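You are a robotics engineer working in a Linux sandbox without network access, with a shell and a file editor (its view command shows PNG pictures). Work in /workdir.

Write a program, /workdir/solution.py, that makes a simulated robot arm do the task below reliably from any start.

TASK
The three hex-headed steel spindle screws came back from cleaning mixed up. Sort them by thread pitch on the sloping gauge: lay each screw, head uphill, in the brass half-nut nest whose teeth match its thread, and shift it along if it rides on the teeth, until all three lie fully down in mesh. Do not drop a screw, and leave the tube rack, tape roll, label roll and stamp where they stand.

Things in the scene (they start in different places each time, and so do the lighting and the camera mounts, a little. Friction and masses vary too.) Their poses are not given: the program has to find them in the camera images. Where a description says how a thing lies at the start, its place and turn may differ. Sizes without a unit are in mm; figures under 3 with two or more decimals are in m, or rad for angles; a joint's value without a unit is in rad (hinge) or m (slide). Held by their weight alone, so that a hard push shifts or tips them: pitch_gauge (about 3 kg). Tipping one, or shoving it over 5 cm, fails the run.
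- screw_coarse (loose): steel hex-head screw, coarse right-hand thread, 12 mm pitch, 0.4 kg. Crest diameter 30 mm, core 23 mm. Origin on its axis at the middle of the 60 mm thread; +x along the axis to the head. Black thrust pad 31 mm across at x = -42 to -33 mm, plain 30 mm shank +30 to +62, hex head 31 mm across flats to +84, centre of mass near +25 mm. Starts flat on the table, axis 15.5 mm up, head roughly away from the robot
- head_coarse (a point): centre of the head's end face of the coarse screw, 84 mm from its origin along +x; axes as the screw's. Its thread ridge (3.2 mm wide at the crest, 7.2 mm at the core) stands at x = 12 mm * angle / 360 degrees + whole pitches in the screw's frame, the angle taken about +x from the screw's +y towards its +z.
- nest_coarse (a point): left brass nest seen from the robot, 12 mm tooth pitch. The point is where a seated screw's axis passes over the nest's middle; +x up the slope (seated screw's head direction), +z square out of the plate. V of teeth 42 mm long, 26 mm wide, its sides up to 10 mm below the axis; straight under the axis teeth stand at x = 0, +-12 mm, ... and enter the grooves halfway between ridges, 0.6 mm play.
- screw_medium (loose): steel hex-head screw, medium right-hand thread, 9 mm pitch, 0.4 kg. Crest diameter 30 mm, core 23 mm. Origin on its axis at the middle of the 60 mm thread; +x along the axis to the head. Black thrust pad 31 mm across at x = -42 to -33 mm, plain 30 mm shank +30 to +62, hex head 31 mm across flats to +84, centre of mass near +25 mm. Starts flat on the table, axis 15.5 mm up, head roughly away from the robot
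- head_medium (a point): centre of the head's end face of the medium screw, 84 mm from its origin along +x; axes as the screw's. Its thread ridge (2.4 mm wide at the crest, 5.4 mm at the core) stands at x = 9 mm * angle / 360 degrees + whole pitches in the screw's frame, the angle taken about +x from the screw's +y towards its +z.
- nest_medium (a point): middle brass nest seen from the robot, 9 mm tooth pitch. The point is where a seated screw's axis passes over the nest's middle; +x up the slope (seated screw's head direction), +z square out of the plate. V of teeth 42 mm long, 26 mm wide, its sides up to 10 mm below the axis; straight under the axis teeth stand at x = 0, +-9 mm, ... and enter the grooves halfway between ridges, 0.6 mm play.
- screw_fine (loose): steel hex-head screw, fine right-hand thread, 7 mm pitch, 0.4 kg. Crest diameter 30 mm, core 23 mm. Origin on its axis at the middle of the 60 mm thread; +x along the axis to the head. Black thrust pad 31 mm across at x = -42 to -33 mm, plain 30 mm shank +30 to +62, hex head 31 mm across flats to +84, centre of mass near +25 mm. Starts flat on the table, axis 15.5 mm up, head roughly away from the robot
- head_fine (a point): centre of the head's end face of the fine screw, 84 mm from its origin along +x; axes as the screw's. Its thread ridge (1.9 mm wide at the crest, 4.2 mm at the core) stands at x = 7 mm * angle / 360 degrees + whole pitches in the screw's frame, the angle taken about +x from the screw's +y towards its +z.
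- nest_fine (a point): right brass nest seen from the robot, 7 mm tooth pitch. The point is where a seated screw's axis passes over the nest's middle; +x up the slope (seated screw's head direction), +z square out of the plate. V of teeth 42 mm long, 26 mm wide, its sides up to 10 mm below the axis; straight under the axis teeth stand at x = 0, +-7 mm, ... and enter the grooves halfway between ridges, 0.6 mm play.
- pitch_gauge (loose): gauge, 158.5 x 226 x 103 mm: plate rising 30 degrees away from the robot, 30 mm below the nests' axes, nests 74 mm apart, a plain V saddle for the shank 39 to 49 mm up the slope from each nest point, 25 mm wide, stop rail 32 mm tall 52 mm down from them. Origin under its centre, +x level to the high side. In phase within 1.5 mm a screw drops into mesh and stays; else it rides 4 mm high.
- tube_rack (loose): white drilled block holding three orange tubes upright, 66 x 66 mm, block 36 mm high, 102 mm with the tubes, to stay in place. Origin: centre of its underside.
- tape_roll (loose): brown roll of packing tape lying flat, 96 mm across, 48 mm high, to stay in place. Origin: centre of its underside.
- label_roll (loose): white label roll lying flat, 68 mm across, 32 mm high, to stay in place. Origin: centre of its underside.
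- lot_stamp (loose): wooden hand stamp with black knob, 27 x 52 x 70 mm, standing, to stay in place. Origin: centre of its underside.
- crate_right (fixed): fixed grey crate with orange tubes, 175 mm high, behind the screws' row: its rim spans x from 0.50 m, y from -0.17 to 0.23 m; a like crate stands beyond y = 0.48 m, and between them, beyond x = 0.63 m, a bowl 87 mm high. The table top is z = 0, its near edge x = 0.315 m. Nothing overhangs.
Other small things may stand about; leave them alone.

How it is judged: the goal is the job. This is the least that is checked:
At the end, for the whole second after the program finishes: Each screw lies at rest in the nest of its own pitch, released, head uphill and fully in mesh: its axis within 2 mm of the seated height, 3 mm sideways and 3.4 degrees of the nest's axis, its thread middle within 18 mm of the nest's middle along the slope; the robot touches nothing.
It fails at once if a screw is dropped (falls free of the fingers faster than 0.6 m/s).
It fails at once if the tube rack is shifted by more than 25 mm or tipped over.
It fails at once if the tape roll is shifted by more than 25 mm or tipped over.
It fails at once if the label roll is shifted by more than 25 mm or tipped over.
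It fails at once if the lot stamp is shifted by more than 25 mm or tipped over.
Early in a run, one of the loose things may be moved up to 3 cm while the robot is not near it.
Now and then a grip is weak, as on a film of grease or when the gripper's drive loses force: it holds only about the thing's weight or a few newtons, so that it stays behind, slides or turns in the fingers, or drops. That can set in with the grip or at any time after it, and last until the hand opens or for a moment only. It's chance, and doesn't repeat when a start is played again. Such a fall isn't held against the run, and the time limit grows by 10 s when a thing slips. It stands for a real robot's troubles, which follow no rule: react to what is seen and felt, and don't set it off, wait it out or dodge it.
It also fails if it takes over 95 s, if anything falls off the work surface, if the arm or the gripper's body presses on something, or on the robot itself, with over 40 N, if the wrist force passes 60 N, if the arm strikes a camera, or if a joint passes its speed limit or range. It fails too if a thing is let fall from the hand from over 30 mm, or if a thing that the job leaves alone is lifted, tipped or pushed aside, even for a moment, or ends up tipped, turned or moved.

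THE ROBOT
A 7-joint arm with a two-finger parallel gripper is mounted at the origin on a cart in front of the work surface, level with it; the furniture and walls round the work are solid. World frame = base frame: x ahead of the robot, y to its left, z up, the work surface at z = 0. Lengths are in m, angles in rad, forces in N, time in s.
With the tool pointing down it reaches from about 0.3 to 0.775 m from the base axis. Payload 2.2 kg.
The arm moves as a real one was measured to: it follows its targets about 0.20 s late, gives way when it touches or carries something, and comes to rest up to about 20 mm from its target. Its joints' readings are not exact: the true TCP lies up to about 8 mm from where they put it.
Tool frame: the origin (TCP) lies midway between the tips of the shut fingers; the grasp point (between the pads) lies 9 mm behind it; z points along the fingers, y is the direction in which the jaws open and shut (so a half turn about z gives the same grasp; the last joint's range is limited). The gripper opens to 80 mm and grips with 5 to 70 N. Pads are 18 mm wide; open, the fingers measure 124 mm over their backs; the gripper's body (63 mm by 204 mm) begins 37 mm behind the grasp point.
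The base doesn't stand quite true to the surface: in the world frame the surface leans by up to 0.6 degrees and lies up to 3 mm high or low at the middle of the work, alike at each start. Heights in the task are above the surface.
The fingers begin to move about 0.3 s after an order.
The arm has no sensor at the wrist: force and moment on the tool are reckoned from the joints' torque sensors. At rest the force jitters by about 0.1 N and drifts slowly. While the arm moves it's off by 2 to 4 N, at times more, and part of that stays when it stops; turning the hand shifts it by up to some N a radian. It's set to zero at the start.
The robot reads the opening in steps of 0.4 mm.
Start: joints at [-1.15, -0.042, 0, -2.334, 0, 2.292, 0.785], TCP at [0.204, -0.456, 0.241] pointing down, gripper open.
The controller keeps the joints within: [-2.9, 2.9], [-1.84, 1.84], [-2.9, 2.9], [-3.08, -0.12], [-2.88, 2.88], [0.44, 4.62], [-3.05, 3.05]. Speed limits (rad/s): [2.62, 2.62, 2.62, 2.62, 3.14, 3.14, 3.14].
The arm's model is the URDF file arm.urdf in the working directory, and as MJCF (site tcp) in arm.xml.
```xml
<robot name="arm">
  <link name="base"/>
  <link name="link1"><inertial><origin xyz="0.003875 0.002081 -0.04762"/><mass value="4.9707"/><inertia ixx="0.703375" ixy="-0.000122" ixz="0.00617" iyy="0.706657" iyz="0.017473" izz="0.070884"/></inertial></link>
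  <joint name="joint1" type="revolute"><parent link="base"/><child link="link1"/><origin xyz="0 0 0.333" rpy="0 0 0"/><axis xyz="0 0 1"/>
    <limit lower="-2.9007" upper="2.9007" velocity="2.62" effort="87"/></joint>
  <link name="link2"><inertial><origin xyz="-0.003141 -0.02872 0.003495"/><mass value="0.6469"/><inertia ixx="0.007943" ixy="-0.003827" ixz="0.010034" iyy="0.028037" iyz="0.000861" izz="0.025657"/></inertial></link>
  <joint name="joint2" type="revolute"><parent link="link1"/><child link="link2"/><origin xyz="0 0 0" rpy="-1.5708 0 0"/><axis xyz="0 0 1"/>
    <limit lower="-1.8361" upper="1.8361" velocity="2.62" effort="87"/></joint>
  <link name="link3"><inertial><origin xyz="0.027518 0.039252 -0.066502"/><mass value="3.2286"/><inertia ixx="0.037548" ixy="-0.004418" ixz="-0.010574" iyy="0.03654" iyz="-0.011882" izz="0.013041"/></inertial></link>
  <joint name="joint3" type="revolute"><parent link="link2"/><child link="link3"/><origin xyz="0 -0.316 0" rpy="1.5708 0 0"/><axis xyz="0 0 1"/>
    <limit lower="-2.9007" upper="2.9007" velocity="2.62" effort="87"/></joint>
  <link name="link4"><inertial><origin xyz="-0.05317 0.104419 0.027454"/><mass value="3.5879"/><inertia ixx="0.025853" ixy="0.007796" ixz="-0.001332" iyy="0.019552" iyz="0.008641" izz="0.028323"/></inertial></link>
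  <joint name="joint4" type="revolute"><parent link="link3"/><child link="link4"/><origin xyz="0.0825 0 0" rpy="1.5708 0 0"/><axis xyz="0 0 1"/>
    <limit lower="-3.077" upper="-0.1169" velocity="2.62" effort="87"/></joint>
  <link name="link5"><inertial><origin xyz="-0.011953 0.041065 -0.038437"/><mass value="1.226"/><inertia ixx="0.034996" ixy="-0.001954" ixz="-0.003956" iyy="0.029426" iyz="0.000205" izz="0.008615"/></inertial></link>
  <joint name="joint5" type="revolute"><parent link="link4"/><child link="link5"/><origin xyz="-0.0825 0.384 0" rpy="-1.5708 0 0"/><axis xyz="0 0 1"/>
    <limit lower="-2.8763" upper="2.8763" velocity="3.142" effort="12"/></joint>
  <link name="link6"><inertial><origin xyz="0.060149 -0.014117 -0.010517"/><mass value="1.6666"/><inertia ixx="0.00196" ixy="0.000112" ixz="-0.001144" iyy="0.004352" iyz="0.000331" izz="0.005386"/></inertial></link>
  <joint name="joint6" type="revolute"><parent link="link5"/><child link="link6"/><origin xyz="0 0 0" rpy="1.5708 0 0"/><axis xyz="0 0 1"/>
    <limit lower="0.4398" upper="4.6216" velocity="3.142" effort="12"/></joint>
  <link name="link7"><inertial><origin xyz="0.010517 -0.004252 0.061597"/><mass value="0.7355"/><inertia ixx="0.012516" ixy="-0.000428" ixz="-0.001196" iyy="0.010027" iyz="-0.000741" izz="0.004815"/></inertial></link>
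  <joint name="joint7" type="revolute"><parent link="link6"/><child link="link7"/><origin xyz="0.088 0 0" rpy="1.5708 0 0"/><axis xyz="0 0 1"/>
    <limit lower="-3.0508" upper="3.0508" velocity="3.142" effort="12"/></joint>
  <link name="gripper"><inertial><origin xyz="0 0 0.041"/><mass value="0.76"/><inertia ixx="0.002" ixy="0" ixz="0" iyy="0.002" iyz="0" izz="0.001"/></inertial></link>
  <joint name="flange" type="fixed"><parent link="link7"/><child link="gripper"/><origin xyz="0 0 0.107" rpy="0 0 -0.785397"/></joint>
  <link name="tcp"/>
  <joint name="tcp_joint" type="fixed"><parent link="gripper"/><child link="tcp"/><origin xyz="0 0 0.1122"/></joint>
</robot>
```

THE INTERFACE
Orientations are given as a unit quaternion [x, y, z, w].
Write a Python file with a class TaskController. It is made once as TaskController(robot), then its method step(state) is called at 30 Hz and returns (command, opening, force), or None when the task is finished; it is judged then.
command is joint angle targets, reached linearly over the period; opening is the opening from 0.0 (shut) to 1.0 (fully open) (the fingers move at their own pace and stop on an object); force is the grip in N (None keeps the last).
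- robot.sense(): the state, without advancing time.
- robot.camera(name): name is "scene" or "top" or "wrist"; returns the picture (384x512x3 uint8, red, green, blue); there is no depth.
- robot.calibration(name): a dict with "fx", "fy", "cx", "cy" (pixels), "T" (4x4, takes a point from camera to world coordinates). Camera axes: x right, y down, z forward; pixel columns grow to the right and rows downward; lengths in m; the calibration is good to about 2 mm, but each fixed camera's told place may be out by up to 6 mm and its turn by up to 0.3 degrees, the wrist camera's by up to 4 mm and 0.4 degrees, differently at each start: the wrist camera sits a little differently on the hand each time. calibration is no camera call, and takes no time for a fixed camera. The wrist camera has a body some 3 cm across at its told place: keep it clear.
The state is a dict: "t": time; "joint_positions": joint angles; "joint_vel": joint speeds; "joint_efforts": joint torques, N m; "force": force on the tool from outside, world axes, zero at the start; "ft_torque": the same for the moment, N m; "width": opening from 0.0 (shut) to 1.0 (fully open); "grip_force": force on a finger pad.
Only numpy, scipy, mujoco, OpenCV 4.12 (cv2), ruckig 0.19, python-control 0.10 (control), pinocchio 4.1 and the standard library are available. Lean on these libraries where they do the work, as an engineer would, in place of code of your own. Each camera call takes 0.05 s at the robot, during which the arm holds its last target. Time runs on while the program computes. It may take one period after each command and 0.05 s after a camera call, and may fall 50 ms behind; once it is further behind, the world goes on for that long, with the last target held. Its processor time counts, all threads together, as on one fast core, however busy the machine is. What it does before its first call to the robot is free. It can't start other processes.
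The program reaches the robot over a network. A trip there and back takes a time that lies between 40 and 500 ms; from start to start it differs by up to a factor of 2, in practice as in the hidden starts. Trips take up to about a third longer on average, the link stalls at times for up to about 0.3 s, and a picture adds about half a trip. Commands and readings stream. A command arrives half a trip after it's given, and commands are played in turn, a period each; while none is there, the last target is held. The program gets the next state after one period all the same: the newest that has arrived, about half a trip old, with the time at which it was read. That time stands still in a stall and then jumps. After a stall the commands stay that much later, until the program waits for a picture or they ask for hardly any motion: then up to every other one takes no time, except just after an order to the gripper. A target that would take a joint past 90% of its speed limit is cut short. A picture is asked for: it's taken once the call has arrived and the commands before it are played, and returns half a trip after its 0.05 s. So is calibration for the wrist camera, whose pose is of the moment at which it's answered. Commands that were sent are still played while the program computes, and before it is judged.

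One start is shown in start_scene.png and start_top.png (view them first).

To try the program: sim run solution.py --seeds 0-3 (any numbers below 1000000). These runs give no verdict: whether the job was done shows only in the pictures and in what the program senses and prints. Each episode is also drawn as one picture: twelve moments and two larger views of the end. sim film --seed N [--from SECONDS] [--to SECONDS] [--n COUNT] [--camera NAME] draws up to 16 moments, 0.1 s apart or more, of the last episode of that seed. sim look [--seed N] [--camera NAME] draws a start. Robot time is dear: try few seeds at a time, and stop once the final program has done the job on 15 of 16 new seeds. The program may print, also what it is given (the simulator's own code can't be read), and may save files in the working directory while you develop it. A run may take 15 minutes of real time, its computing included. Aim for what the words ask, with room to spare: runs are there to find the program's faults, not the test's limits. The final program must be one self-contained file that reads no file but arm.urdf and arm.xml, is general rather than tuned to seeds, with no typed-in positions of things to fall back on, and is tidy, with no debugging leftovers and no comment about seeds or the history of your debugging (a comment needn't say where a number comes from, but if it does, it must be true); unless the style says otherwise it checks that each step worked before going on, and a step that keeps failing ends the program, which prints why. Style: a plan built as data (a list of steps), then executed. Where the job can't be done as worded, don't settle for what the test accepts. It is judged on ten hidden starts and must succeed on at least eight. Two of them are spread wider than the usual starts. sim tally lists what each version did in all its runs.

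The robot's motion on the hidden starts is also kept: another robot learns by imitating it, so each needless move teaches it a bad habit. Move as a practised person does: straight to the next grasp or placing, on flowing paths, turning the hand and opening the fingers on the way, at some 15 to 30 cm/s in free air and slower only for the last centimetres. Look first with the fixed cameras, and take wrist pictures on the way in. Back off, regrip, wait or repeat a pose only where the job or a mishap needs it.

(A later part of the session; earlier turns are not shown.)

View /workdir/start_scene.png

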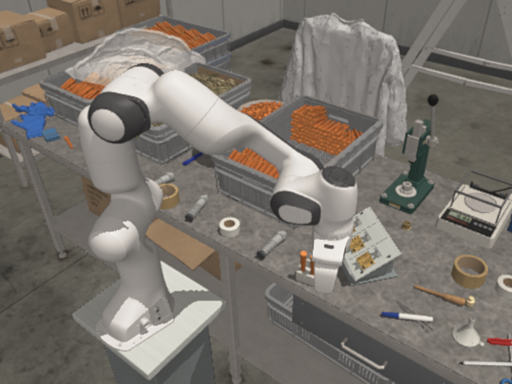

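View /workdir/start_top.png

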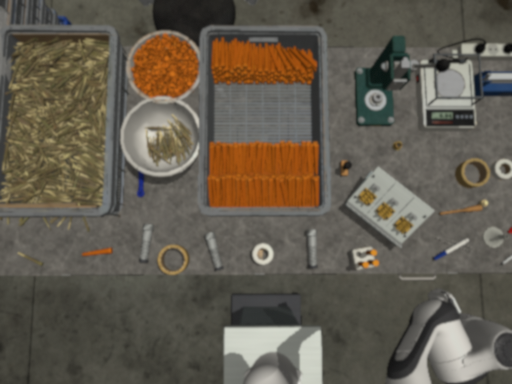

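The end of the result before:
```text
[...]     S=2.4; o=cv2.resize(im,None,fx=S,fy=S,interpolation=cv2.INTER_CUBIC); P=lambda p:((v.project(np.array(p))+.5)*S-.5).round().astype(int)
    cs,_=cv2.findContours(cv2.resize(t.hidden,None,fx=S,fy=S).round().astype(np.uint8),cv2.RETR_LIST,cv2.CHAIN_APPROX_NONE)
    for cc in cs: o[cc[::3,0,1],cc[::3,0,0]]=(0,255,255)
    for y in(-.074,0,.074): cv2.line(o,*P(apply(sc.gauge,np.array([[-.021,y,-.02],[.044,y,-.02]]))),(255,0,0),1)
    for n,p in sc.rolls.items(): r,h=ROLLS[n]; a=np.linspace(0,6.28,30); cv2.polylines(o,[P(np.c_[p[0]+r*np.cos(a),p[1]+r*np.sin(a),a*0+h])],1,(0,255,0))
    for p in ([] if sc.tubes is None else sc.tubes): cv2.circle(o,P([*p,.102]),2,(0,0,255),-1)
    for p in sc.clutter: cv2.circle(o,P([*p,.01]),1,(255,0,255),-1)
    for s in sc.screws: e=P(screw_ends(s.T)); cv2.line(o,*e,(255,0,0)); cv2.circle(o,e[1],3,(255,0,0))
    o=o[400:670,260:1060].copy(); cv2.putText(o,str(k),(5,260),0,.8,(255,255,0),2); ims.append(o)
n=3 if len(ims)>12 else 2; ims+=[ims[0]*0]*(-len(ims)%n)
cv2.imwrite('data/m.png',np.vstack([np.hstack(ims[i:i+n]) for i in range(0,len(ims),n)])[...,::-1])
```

```bash
cd /workdir && cp data/r104.pkl data/v8_104.pkl; cat dev/show.py; python3 dev/show.py 104:21:28.5
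```

View /workdir/data/m.png

```text
import pickle,sys
exec(open('solution.py').read())
def overlay(rec,S=2):
    v=WristView(*rec['args']); o=cv2.resize(rec['args'][0],None,fx=S,fy=S,interpolation=cv2.INTER_CUBIC); pts=[np.zeros((0,3))]
    F=[f for f in rec['fits'] if f[0]!='gauge']
    if F:
        f=max(F,key=lambda f:(f[2] is not None,f[3][2])); T=f[3][0]; pts.append(v.trace(T,v.screw_outline(T,f[2] and Thread(*f[2]),MM))[0])
    for f in rec['fits']:
        if f[0]=='gauge': pts.append(apply(f[3][0],np.r_[v.SOCKETS,v.BOLTS,v.RULES[0],v.RULES[1]]))
    for p in (v.project(np.concatenate(pts))*S+(S-1)/2).round().astype(int):
        if 0<=p[0]<512*S and 0<=p[1]<384*S: o[p[1]:p[1]+2,p[0]:p[0]+2]=(255,0,0)
    cv2.putText(o,'%.1f %s'%(rec['t'],rec['step']),(5,22),0,.8,(255,255,0),2); return o
if __name__=='__main__':
    ims=[]
    for a in sys.argv[1:]:
        s,*ts=a.split(':'); L=pickle.load(open(f'data/r{s}.pkl','rb'))['pics']
        ims+=[overlay(min(L,key=lambda r:abs(r['t']-float(t)))) for t in ts] if ts else [overlay(r) for r in L[1:]]
    n=2 if len(ims)<=4 else 3 if len(ims)<=9 else 4; ims+=[ims[0]*0]*(-len(ims)%n)
    m=np.vstack([np.hstack(ims[i:i+n]) for i in range(0,len(ims),n)]); k=2048/m.shape[1]
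    cv2.imwrite('data/m.png',cv2.resize(m,None,fx=k,fy=k,interpolation=cv2.INTER_AREA)[...,::-1])
```

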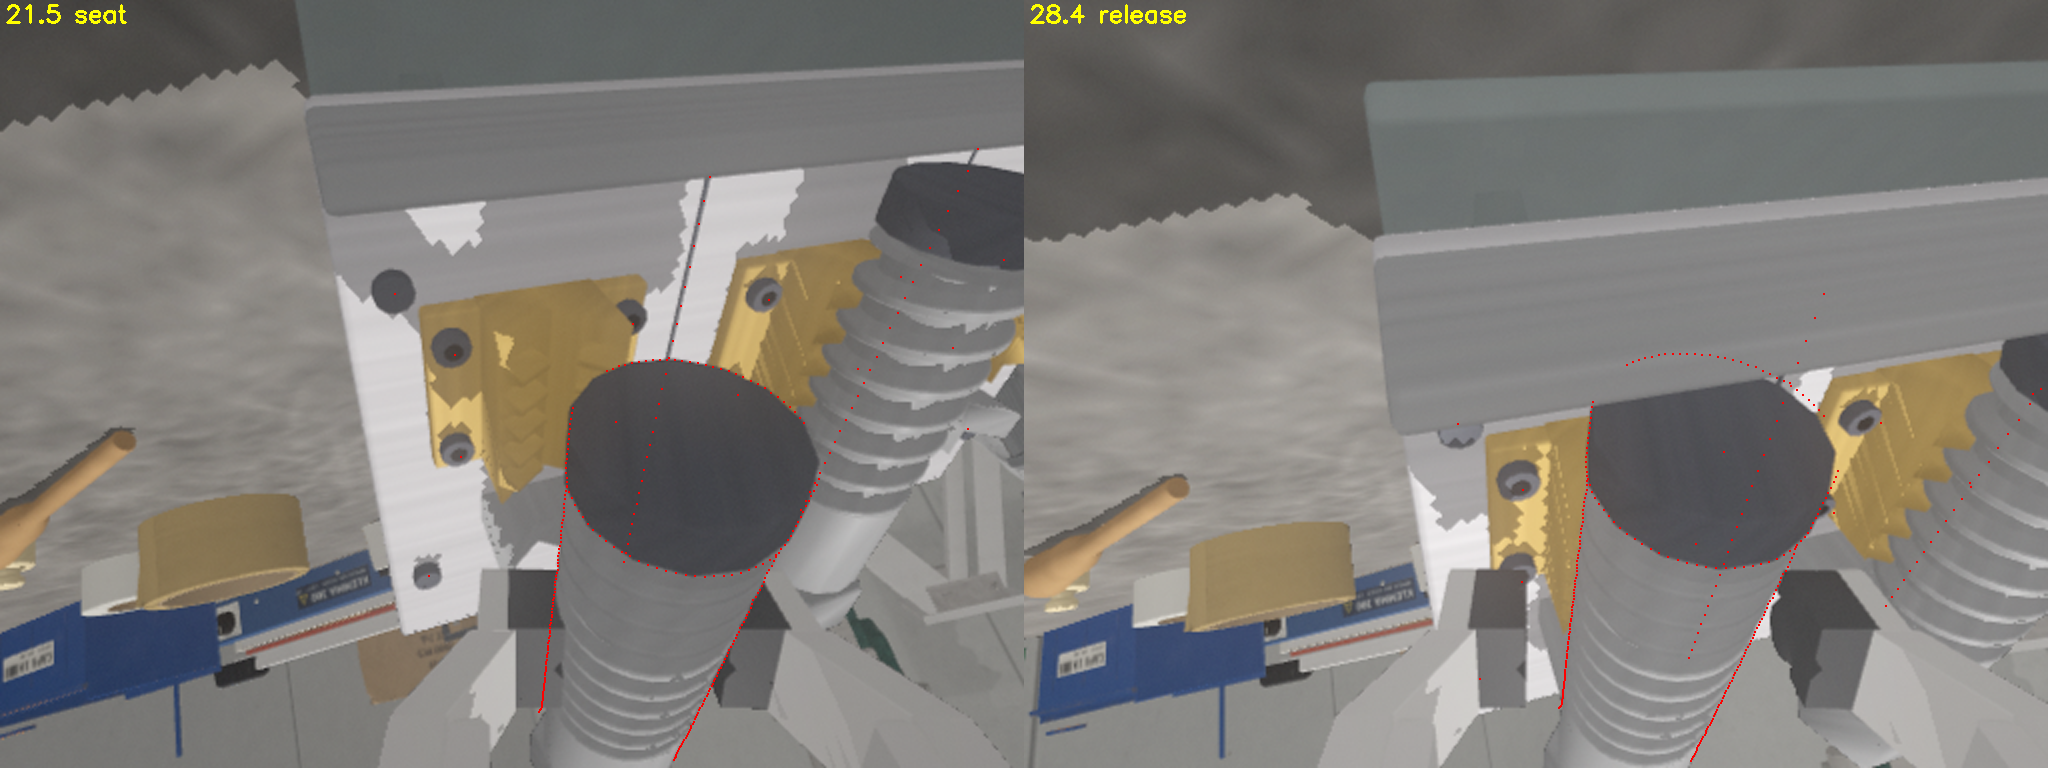

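```bash
cd /workdir && cat dev/t_g.py; cat > /tmp/r.py <<'EOF'
import pickle
exec(open('solution.py').read())
ims=[]
for f,t in (('v8_104',21.5),('v8_104',9.1),('r34',37.5),('r25',8.5),('r30',27),('r103',34.9)):
    L=[r for r in pickle.load(open(f'data/{f}.pkl','rb'))['pics'] if any(x[0]=='gauge' for x in r['fits'])]
    rec=min(L,key=lambda r:abs(r['t']-t)); v=WristView(*rec['args']); S=2
    o=cv2.resize(rec['args'][0],None,fx=S,fy=S,interpolation=cv2.INTER_CUBIC); T=[x for x in rec['fits'] if x[0]=='gauge'][-1][3][0]
    for x,z,c in((-52,2,(255,0,0)),(-60,2,(0,255,0)),(-52,-30,(0,0,255)),(-60,-30,(255,255,0))):
        for p in (v.project(apply(T,np.linspace((x,-113,z),(x,113,z),60)*MM))*S+.5).round().astype(int):
            if 0<=p[0]<512*S and 0<=p[1]<384*S: o[p[1]:p[1]+2,p[0]:p[0]+3]=c
    ims.append(o[:480])
cv2.imwrite('data/m.png',np.vstack([np.hstack(ims[i:i+2]) for i in(0,2,4)])[...,::-1])
EOF
python3 /tmp/r.py
```

View /workdir/data/m.png

```text
import pickle,sys,glob
src=open('solution.py').read().replace("            off_rules =","            self.dbg=T,agree,points\n            off_rules =")
exec(src); np.set_printoptions(precision=1,suppress=True,linewidth=200); SC=[1e3,1e3,1e3,57,57,57]; rng=np.random.default_rng(0); res=[]
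for s in sys.argv[1:]:
  for rec in pickle.load(open(f'data/{s}.pkl','rb'))['pics']:
    v=WristView(*rec['args'])
    for f in rec['fits']:
        if f[0]=='gauge':
            a=f[1]; T0=v.fit_gauge(f[3][0],a[1],a[2],0); T,ag,_=v.dbg
            out='%s %.1f %s agree %d/%d '%(s,rec['t'],rec['step'],ag.sum(),len(ag))+('LOCAL NONE' if T0 is None else ''); bad=T0 is None
            if a[3] and T0 is not None:
                for i in range(6):
                    an=rng.uniform(0,7); d=np.array([np.cos(an),np.sin(an)])*(rng.uniform(.015,.036) if i>2 else rng.uniform(0,.009))
                    r=v.fit_gauge(standing(*T0[:2,3]+d,heading(T0)+rng.uniform(-.04,.04)),a[1],a[2],a[3])
                    ok=r is not None and np.abs((r-T0)[:3,3]).max()<.0009; res.append(ok); bad|=not ok
                    out+='.' if ok else ' %s%s'%('N' if r is None else 'X',twist(inv(T0)@v.dbg[0])*SC)
            if bad: print(out)
print(np.mean(res),len(res))
```

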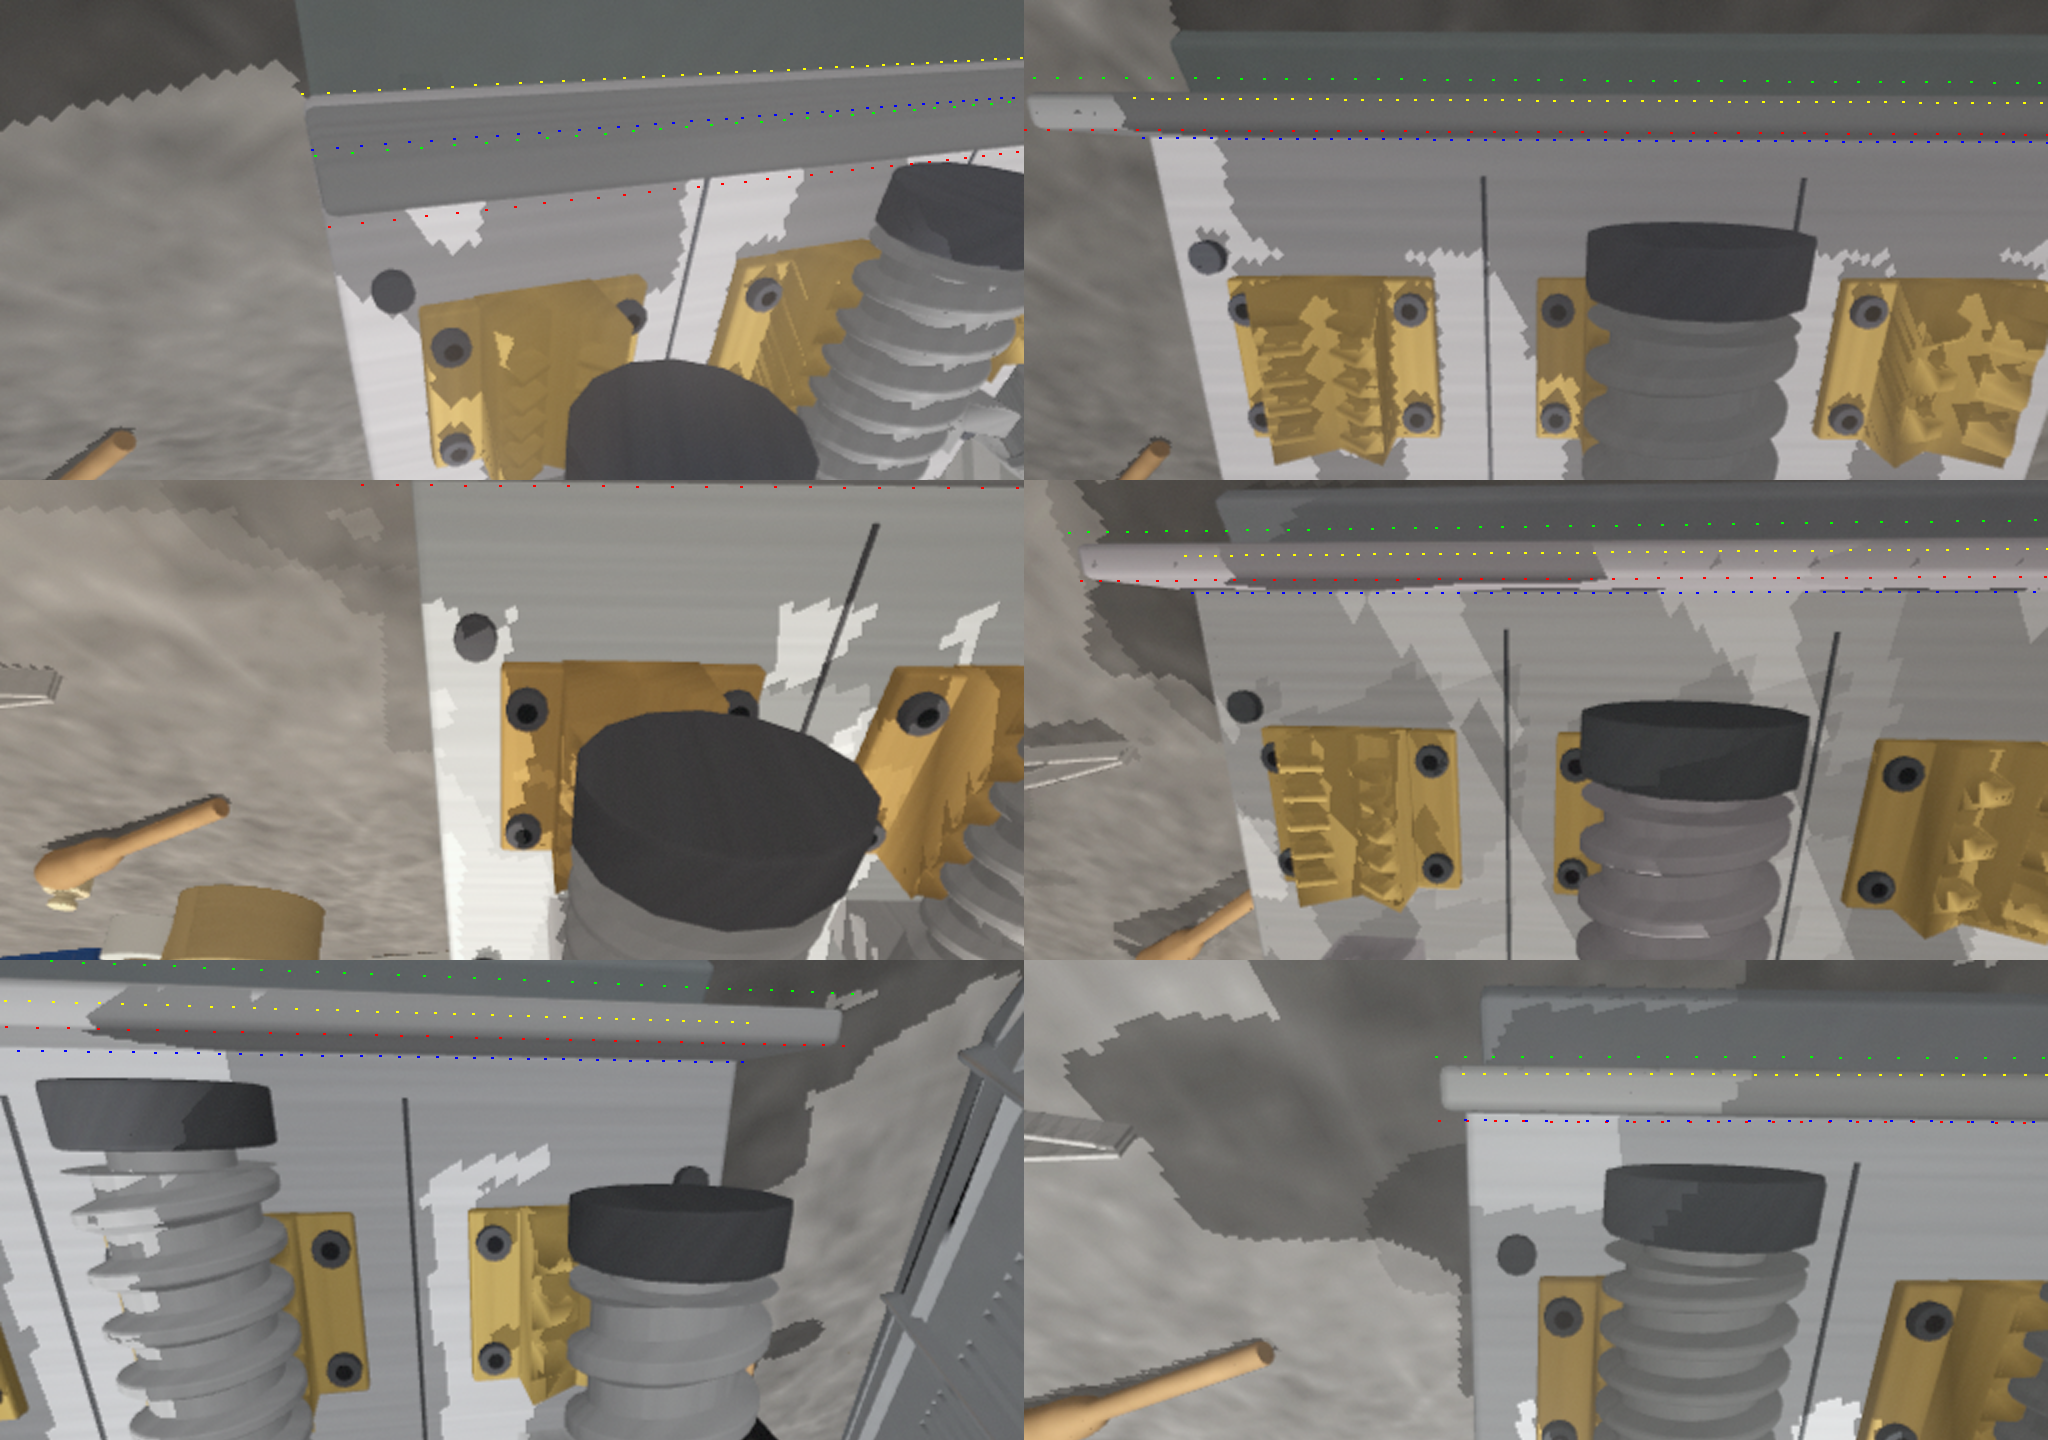

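```bash
cd /workdir && python3 -c "
import pickle
print([(round(r['t'],1),r['step']) for r in pickle.load(open('data/r104.pkl','rb'))['pics']])"; python3 dev/show.py 104:14.4:16.9:22.9:24.4:26:27.6
```

View /workdir/data/m.png

```text
[(0.2, 'survey'), (4.5, 'identify'), (6.3, 'check_grip'), (9.1, 'seat'), (10.7, 'release'), (14.4, 'identify'), (16.9, 'check_grip'), (21.5, 'seat'), (23.0, 'seat'), (24.1, 'seat'), (25.4, 'seat'), (26.7, 'seat'), (28.4, 'release'), (32.0, 'identify'), (34.2, 'check_grip'), (37.6, 'seat'), (39.3, 'release')]
```

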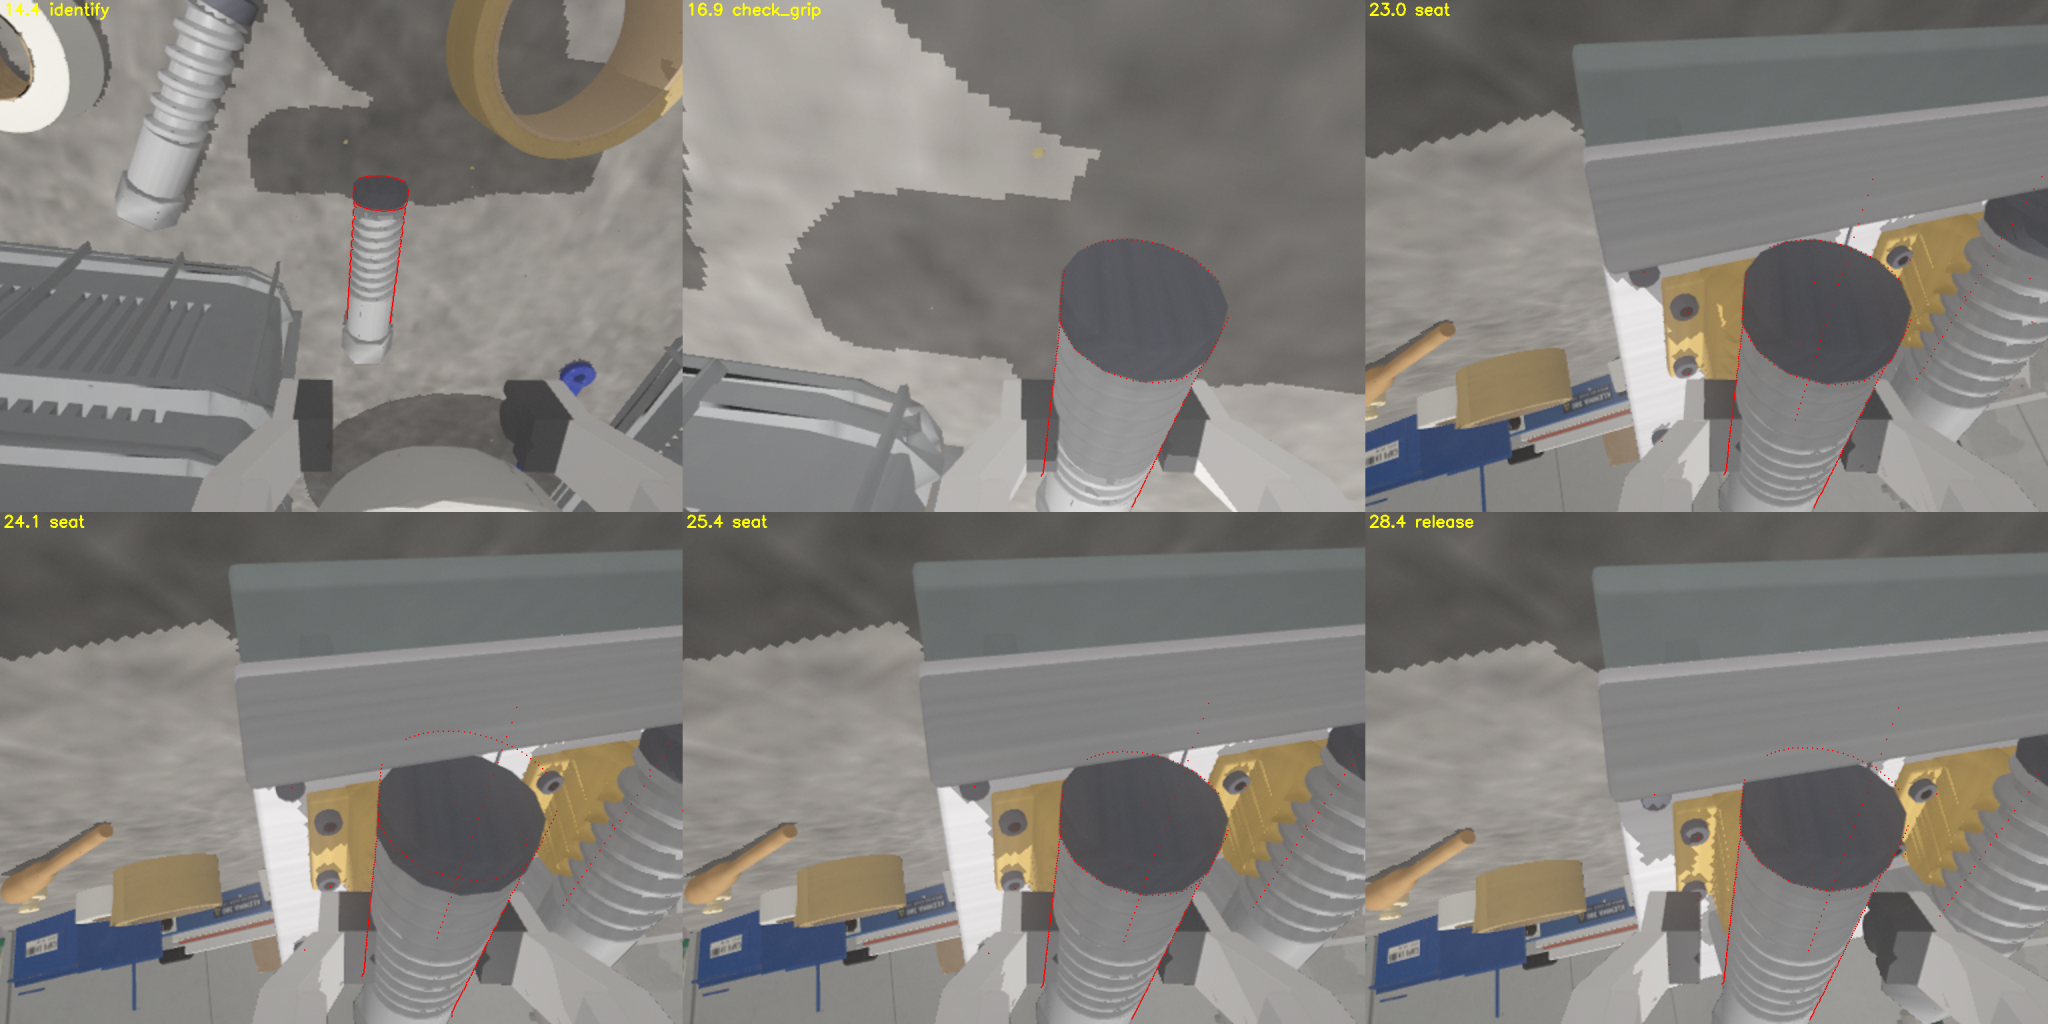

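```bash
cd /workdir && cat > dev/t_tip.py <<'EOF'
import pickle,sys,glob
exec(open('solution.py').read()); np.set_printoptions(precision=1,suppress=True,linewidth=200)
arm=Arm()
for f in sys.argv[1:]:
    D=pickle.load(open(f'data/{f}.pkl','rb')); G=None
    for rec in D['pics']:
        g=[x for x in rec['fits'] if x[0]=='gauge']; h=[x for x in rec['fits'] if x[0]=='fit_held']
        if not g or not h: continue
        v=WristView(*rec['args']); th=Thread(*h[-1][2])
        if g[-1][1][3]: G=g[-1][3][0]; held=inv(v.tool)@h[-1][3][0]; w=rec['args'][4]; continue
        if G is None: continue
        N=G@shift(y=th.nest_y); tk=[l for l in D['ticks'] if l[0]['t']<rec['t'] and l[0]['width']*80<w*1e3+.5][-1]
        tool=arm.fk(tk[0]['joint_positions']+Arm.JOINT_OFFSETS); X=inv(N)@tool
        tips=apply(X,np.array([[a*.0085,b*w/2,0] for b in(-1,1) for a in(-1,1)]))*1e3; lo=[t[t[:,2].argmin()] for t in(tips[:2],tips[2:])]
        print(f,'%.1f'%rec['t'],rec['step'][:4],'p%2.0f'%(th.pitch*1e3),'lean %3.0f roll %3.0f'%(np.arcsin(X[0,2])/DEG,np.arcsin(X[1,2])/DEG),'tips',*lo,'lie',(X@held)[:3,3]*1e3,'seen',(inv(N)@h[-1][3][0])[:3,3]*1e3,'dG',twist(inv(G)@g[-1][3][0])[:3]*1e3)
EOF
python3 dev/t_tip.py v8_104 r102 r103 r30 r34 r25 v7_16 v7_17 v7_18 v7_19 v7_20 v7_22 v7_23 r21 v5_2 v5_5 v5_7
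```

```text
v8_104 10.7 rele p 9 lean  -1 roll  -0 tips [ 32.5 -14.7  -9.8] [32.4 13.8 -9.8] lie [-2.9 -0.4 -1.3] seen [-3.2 -0.1 -1.7] dG [-0.3 -0.1 -0.1]
v8_104 23.0 seat p 7 lean  17 roll  18 tips [  0.5  -8.9 -10.1] [-0.1 17.4 -1. ] lie [-0.8  0.3  5.4] seen [-0.8  0.3  5.4] dG [-2.9 -0.6  2.1]
v8_104 24.1 seat p 7 lean  17 roll  15 tips [ -1.4 -10.5 -11. ] [-2.  16.4 -3.8] lie [-2.7 -0.2  3.8] seen [-2.7 -0.2  3.7] dG [ 0.   0.2 -0.5]
v8_104 25.4 seat p 7 lean  17 roll  14 tips [ -0.8 -10.8 -11.7] [-1.3 16.1 -4.6] lie [-2.  -0.5  3.1] seen [-2.  -0.6  3. ] dG [-2.4 -0.2  1.6]
v8_104 26.7 seat p 7 lean  17 roll  15 tips [ -0.5 -11.2 -11.9] [-1.1 15.7 -4.8] lie [-1.6 -0.9  2.9] seen [-1.6 -0.9  2.9] dG [-0.2  0.2 -0.4]
v8_104 28.4 rele p 7 lean  17 roll  15 tips [ -0.5 -11.2 -12.1] [-1.1 15.6 -5. ] lie [-1.8 -1.   2.7] seen [-2.8  0.  -1.8] dG [-3.9 -0.7  2.2]
v8_104 39.3 rele p12 lean   3 roll   6 tips [ 66.4 -19.3 -11.8] [56.1 14.2 -8.9] lie [-3.8 -0.2 -1.7] seen [-3.7 -0.  -1.6] dG [ 0.1 -0.2 -0.4]
r102 15.7 rele p 7 lean   9 roll  -0 tips [ 23.6 -14.6 -10. ] [ 23.5  14.  -10. ] lie [ 4.8 -0.2 -0.9] seen [ 4.6  0.3 -1.7] dG [-0.4  0.1  0.1]
r102 25.5 rele p12 lean  -1 roll   6 tips [ 56.3 -13.8 -11.3] [56.4 15.  -8.2] lie [-2.7  0.1 -1.6] seen [-2.8  0.3 -1.7] dG [-0.1 -0.1 -0.2]
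r102 33.5 rele p 9 lean  -0 roll  -0 tips [ 33.2 -14.8  -9.7] [33.2 13.8 -9.7] lie [-2.9 -0.4 -1.4] seen [-3.   0.1 -1.7] dG [-0.2 -0.2 -0.4]
r103 12.8 rele p 9 lean  -4 roll  -0 tips [ 36.  -14.9  -5.8] [35.9 13.7 -5.9] lie [-2.3 -0.1 -0.5] seen [-3.4 -0.1 -0.7] dG [-0.3 -0.2  1.7]
r103 25.1 rele p12 lean  -1 roll   6 tips [ 33.  -14.  -10.4] [33.  14.4 -7.5] lie [-2.8 -0.6 -0.4] seen [-4.5 -0.1 -1.2] dG [-1.  -0.3  1.4]
r103 35.3 rele p 7 lean   0 roll  -0 tips [ 16.8 -15.6  -4.9] [16.9 12.9 -4.9] lie [-3.3 -0.9 -1.1] seen [-3.4 -0.3 -1.3] dG [-0.1 -0.  -0.5]
r30 17.1 rele p 9 lean  -1 roll   0 tips [ 32.4 -14.3  -9.9] [32.3 14.2 -9.9] lie [-2.8  0.4 -1.4] seen [-2.9  0.4 -1.5] dG [-0.1  0.2 -0.2]
r30 28.8 rele p12 lean  -0 roll  11 tips [ 38.7 -12.1  -9.7] [38.8 15.9 -4.2] lie [3.2 0.5 1.6] seen [-3.8  0.2 -1. ] dG [-0.2  0.1 -0. ]
r30 39.9 rele p 7 lean   9 roll  -0 tips [ 18.7 -14.7 -10.7] [ 18.6  13.9 -10.7] lie [-1.9 -0.1 -0.3] seen [-2.7  0.3  0. ] dG [-0.1  0.2 -0.2]
r34 12.9 rele p 9 lean  -0 roll  -6 tips [ 32.5 -15.4  -7.8] [ 32.5  13.  -10.8] lie [-2.9  0.1 -1.1] seen [-3.4  0.  -1.6] dG [-0.3 -0.1 -0.1]
r34 31.7 rele p12 lean -20 roll  10 tips [ 69.6 -17.8 -14.9] [ 80.   15.6 -12.2] lie [-1.  -0.2 -2.3] seen [-0.8 -0.1 -1.3] dG [-0.3 -0.2  0.4]
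r34 40.1 rele p 7 lean  17 roll  -0 tips [ 20.5 -15.  -11.5] [ 20.1  13.6 -11.7] lie [-1.5 -0.8  0. ] seen [-2.   0.3 -1.1] dG [ 0.2  0.1 -0.3]
r25 10.3 rele p 9 lean  -0 roll   0 tips [ 32.9 -14.2  -9.6] [32.8 14.3 -9.5] lie [-2.8  0.4 -0.9] seen [-3.2  0.6 -1.7] dG [-0.2  0.4 -0.3]
r25 22.7 rele p 7 lean   9 roll  -0 tips [ 24.4 -14.5 -10.6] [ 24.1  14.  -10.7] lie [ 4.7 -0.1 -0.6] seen [ 4.4  0.6 -1.6] dG [-0.5  0.3 -0.5]
r25 31.9 rele p12 lean  -1 roll   0 tips [ 32.  -14.4 -10.3] [ 32.   14.2 -10.3] lie [-3.7  0.3 -1.7] seen [-3.7  0.3 -2.3] dG [-0.1  0.1 -0.5]
v7_16 10.0 rele p 9 lean  -0 roll  -0 tips [ 33.1 -14.5  -9.6] [33.1 14.  -9.6] lie [-3.1  0.1 -1.3] seen [-3.2  0.2 -2. ] dG [-0.1  0.1 -0.8]
v7_16 27.3 rele p 7 lean  17 roll   0 tips [ 25.2 -14.8 -11.4] [ 24.7  13.8 -11.5] lie [ 3.7  0.2 -1.4] seen [ 3.7  0.3 -1.3] dG [ 0.3  0.4 -0.6]
v7_16 40.2 rele p12 lean  -1 roll  11 tips [ 32.6 -12.5 -11.4] [32.6 15.5 -5.9] lie [-4.  -0.  -0.3] seen [-4.1  0.6 -0.9] dG [-0.8  0.2  1.1]
v7_17 10.0 rele p12 lean  -0 roll  -0 tips [ 32.3 -15.   -9. ] [32.6 13.5 -9. ] lie [-3.8 -0.5 -1. ] seen [-4.  -0.3 -1.4] dG [ 0.1 -0.5 -0.5]
v7_17 22.4 rele p 9 lean  11 roll   6 tips [ -3.7 -12.3 -12.2] [ 0.3 15.7 -8.5] lie [-1.9 -0.8  0.1] seen [-1.7  0.1 -1.7] dG [0. 0. 0.]
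v7_17 32.8 rele p 7 lean  -1 roll   0 tips [ 50.6 -14.2  -9.2] [42.1 16.7 -9. ] lie [-2.2  0.1 -1.8] seen [-2.6 -0.1 -1.3] dG [-0.   0.1 -0.3]
v7_18 10.3 rele p12 lean  -1 roll   6 tips [ 42.2 -15.2 -11.2] [46.4 14.4 -8.2] lie [-3.  -0.1 -1.1] seen [-3.5  0.1 -1.5] dG [-0.  -0.2 -0.1]
v7_18 20.6 rele p 7 lean  -1 roll  -0 tips [ 33.2 -14.7  -9.5] [33.1 13.9 -9.5] lie [-2.4 -0.1 -1.1] seen [-2.6 -0.  -1.8] dG [-0.3 -0.  -0.1]
v7_18 32.6 rele p 9 lean -12 roll  -0 tips [ 20.5 -14.4 -11.3] [ 20.3  13.4 -11.3] lie [-3.1 -0.1 -1.5] seen [-3.   0.2 -1.8] dG [-0.3 -0.  -0.3]
v7_19 11.2 rele p 7 lean  -0 roll  -0 tips [ 33.1 -14.9  -9.8] [33.1 13.7 -9.9] lie [-2.3 -0.3 -1.5] seen [-2.4 -0.2 -1.9] dG [-0.4 -0.3  0.2]
v7_19 23.5 rele p12 lean  -1 roll  15 tips [ 56.6 -12.6 -13.6] [56.4 15.3 -6.2] lie [-3.1 -0.9 -0.9] seen [-3.3  0.1 -1. ] dG [-0.3 -0.   0.4]
v7_19 31.9 rele p 9 lean  -0 roll  -0 tips [ 30.6 -15.7  -9.8] [34.8 13.3 -9.9] lie [-2.9 -0.3 -1.2] seen [-3.  -0.  -1.7] dG [-0.1 -0.1 -0.3]
v7_20 9.6 rele p 9 lean  -0 roll  -0 tips [ 32.5 -14.3  -9.1] [32.5 14.2 -9.1] lie [-3.1  0.4 -1.2] seen [-3.4  0.5 -1.4] dG [-0.2 -0.  -0.1]
v7_20 19.6 rele p12 lean  -1 roll   6 tips [ 32.6 -13.4 -11.4] [32.6 15.  -8.4] lie [-3.3  0.1 -0.9] seen [-4.4  0.3 -1.4] dG [-0.6  0.1  0.4]
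v7_20 37.9 rele p 7 lean  -1 roll  -0 tips [ 33.6 -14.5  -9.9] [33.6 14.  -9.9] lie [-1.8 -0.  -0.8] seen [-2.8  0.3 -1.4] dG [-0.5 -0.5  0.4]
v7_22 10.5 rele p 7 lean  -0 roll  -0 tips [ 34.1 -14.6  -9.9] [34.  13.9 -9.9] lie [-2.3 -0.  -1.4] seen [-2.5 -0.  -1.6] dG [-0.4 -0.2 -0.1]
v7_22 22.5 rele p 9 lean  -0 roll   0 tips [ 33.1 -14.5 -10.1] [ 32.9  14.  -10.1] lie [-2.7  0.  -1.7] seen [-2.8  0.4 -1.8] dG [-0.1  0.1 -0.3]
v7_22 36.7 rele p12 lean   1 roll   0 tips [ 54.9 -14.1 -11.3] [ 57.   16.7 -11.3] lie [-3.7 -0.1 -1.5] seen [-3.5  0.  -1.5] dG [ 0.1 -0.1 -0. ]
v7_23 11.1 rele p 7 lean  -1 roll  -0 tips [ 33.  -14.9  -9.3] [33.1 13.7 -9.3] lie [-2.5 -0.2 -1.3] seen [-2.7 -0.2 -1.9] dG [-0.3 -0.3 -0.1]
v7_23 23.2 rele p 9 lean  -1 roll  -0 tips [ 33.3 -14.7  -9.5] [33.2 13.9 -9.5] lie [-2.5 -0.1 -0.8] seen [-3.2  0.  -1.5] dG [-0.3 -0.1 -0.2]
v7_23 31.4 rele p12 lean   0 roll  11 tips [ 31.9 -12.9 -11.7] [35.4 14.9 -6.3] lie [-3.  -0.2 -0.6] seen [-3.5 -0.4 -1.5] dG [-0.2 -0.5 -0.4]
r21 40.0 rele p 7 lean  -3 roll   0 tips [ 32.2 -14.4  -8.1] [32.4 14.1 -8.1] lie [-2.6  0.2 -1.7] seen [-2.7  0.1 -1.8] dG [-0.1 -0.  -0.1]
v5_2 10.4 rele p12 lean  -0 roll   6 tips [ 33.1 -13.8 -10.6] [33.  14.5 -7.6] lie [-2.6 -0.3 -0.9] seen [-3.8  0.  -1.1] dG [-0.2 -0.2 -0.2]
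v5_2 22.0 rele p 7 lean   9 roll  -0 tips [ 16.9 -13.  -11. ] [ 20.5  15.7 -10.4] lie [-1.7 -0.4 -0.5] seen [-2.   0.  -1.7] dG [-0.2 -0.1 -0.3]
v5_2 30.6 rele p 9 lean   8 roll   6 tips [ 21.4 -15.4 -11.7] [17.4 13.2 -9.3] lie [-2.3 -0.2 -0.5] seen [-2.5  0.2 -0.8] dG [-0.2  0.2  0. ]
v5_5 10.6 rele p 7 lean  -0 roll  -0 tips [ 33.2 -14.9  -9.7] [33.2 13.6 -9.7] lie [-2.7 -0.3 -1.6] seen [-2.8 -0.2 -1.7] dG [-0.3 -0.2 -0. ]
v5_5 20.9 rele p12 lean  -1 roll  11 tips [ 43.8 -13.1 -12. ] [43.8 15.3 -6.5] lie [-3.6 -0.2 -1.2] seen [-3.6  0.1 -1.5] dG [-0.2 -0.1  0.6]
v5_5 32.9 rele p 9 lean   8 roll   0 tips [ -5.3 -10.9 -10.9] [ 2.9 17.2 -9.8] lie [-2.3  0.3 -0.5] seen [-2.1 -0.1 -2.4] dG [-0.8 -0.2 -0.2]
v5_7 10.8 rele p12 lean  -2 roll  11 tips [ 38.5 -15.8 -12.7] [48.4 15.3 -7. ] lie [-3.7 -0.  -1.5] seen [-3.6  0.2 -1.6] dG [-0.2  0.  -0.2]
v5_7 23.3 rele p 7 lean  -0 roll  -0 tips [ 33.6 -14.4  -9.6] [33.6 14.1 -9.6] lie [-2.1  0.1 -1.2] seen [-2.9  0.2 -1.8] dG [-0.6 -0.1 -0.2]
v5_7 33.4 rele p 9 lean  -1 roll   0 tips [ 32.4 -14.6  -9.4] [32.3 14.  -9.4] lie [-3.5 -0.2 -1. ] seen [-3.6  0.1 -1.2] dG [-0.3  0.1 -0.2]
```

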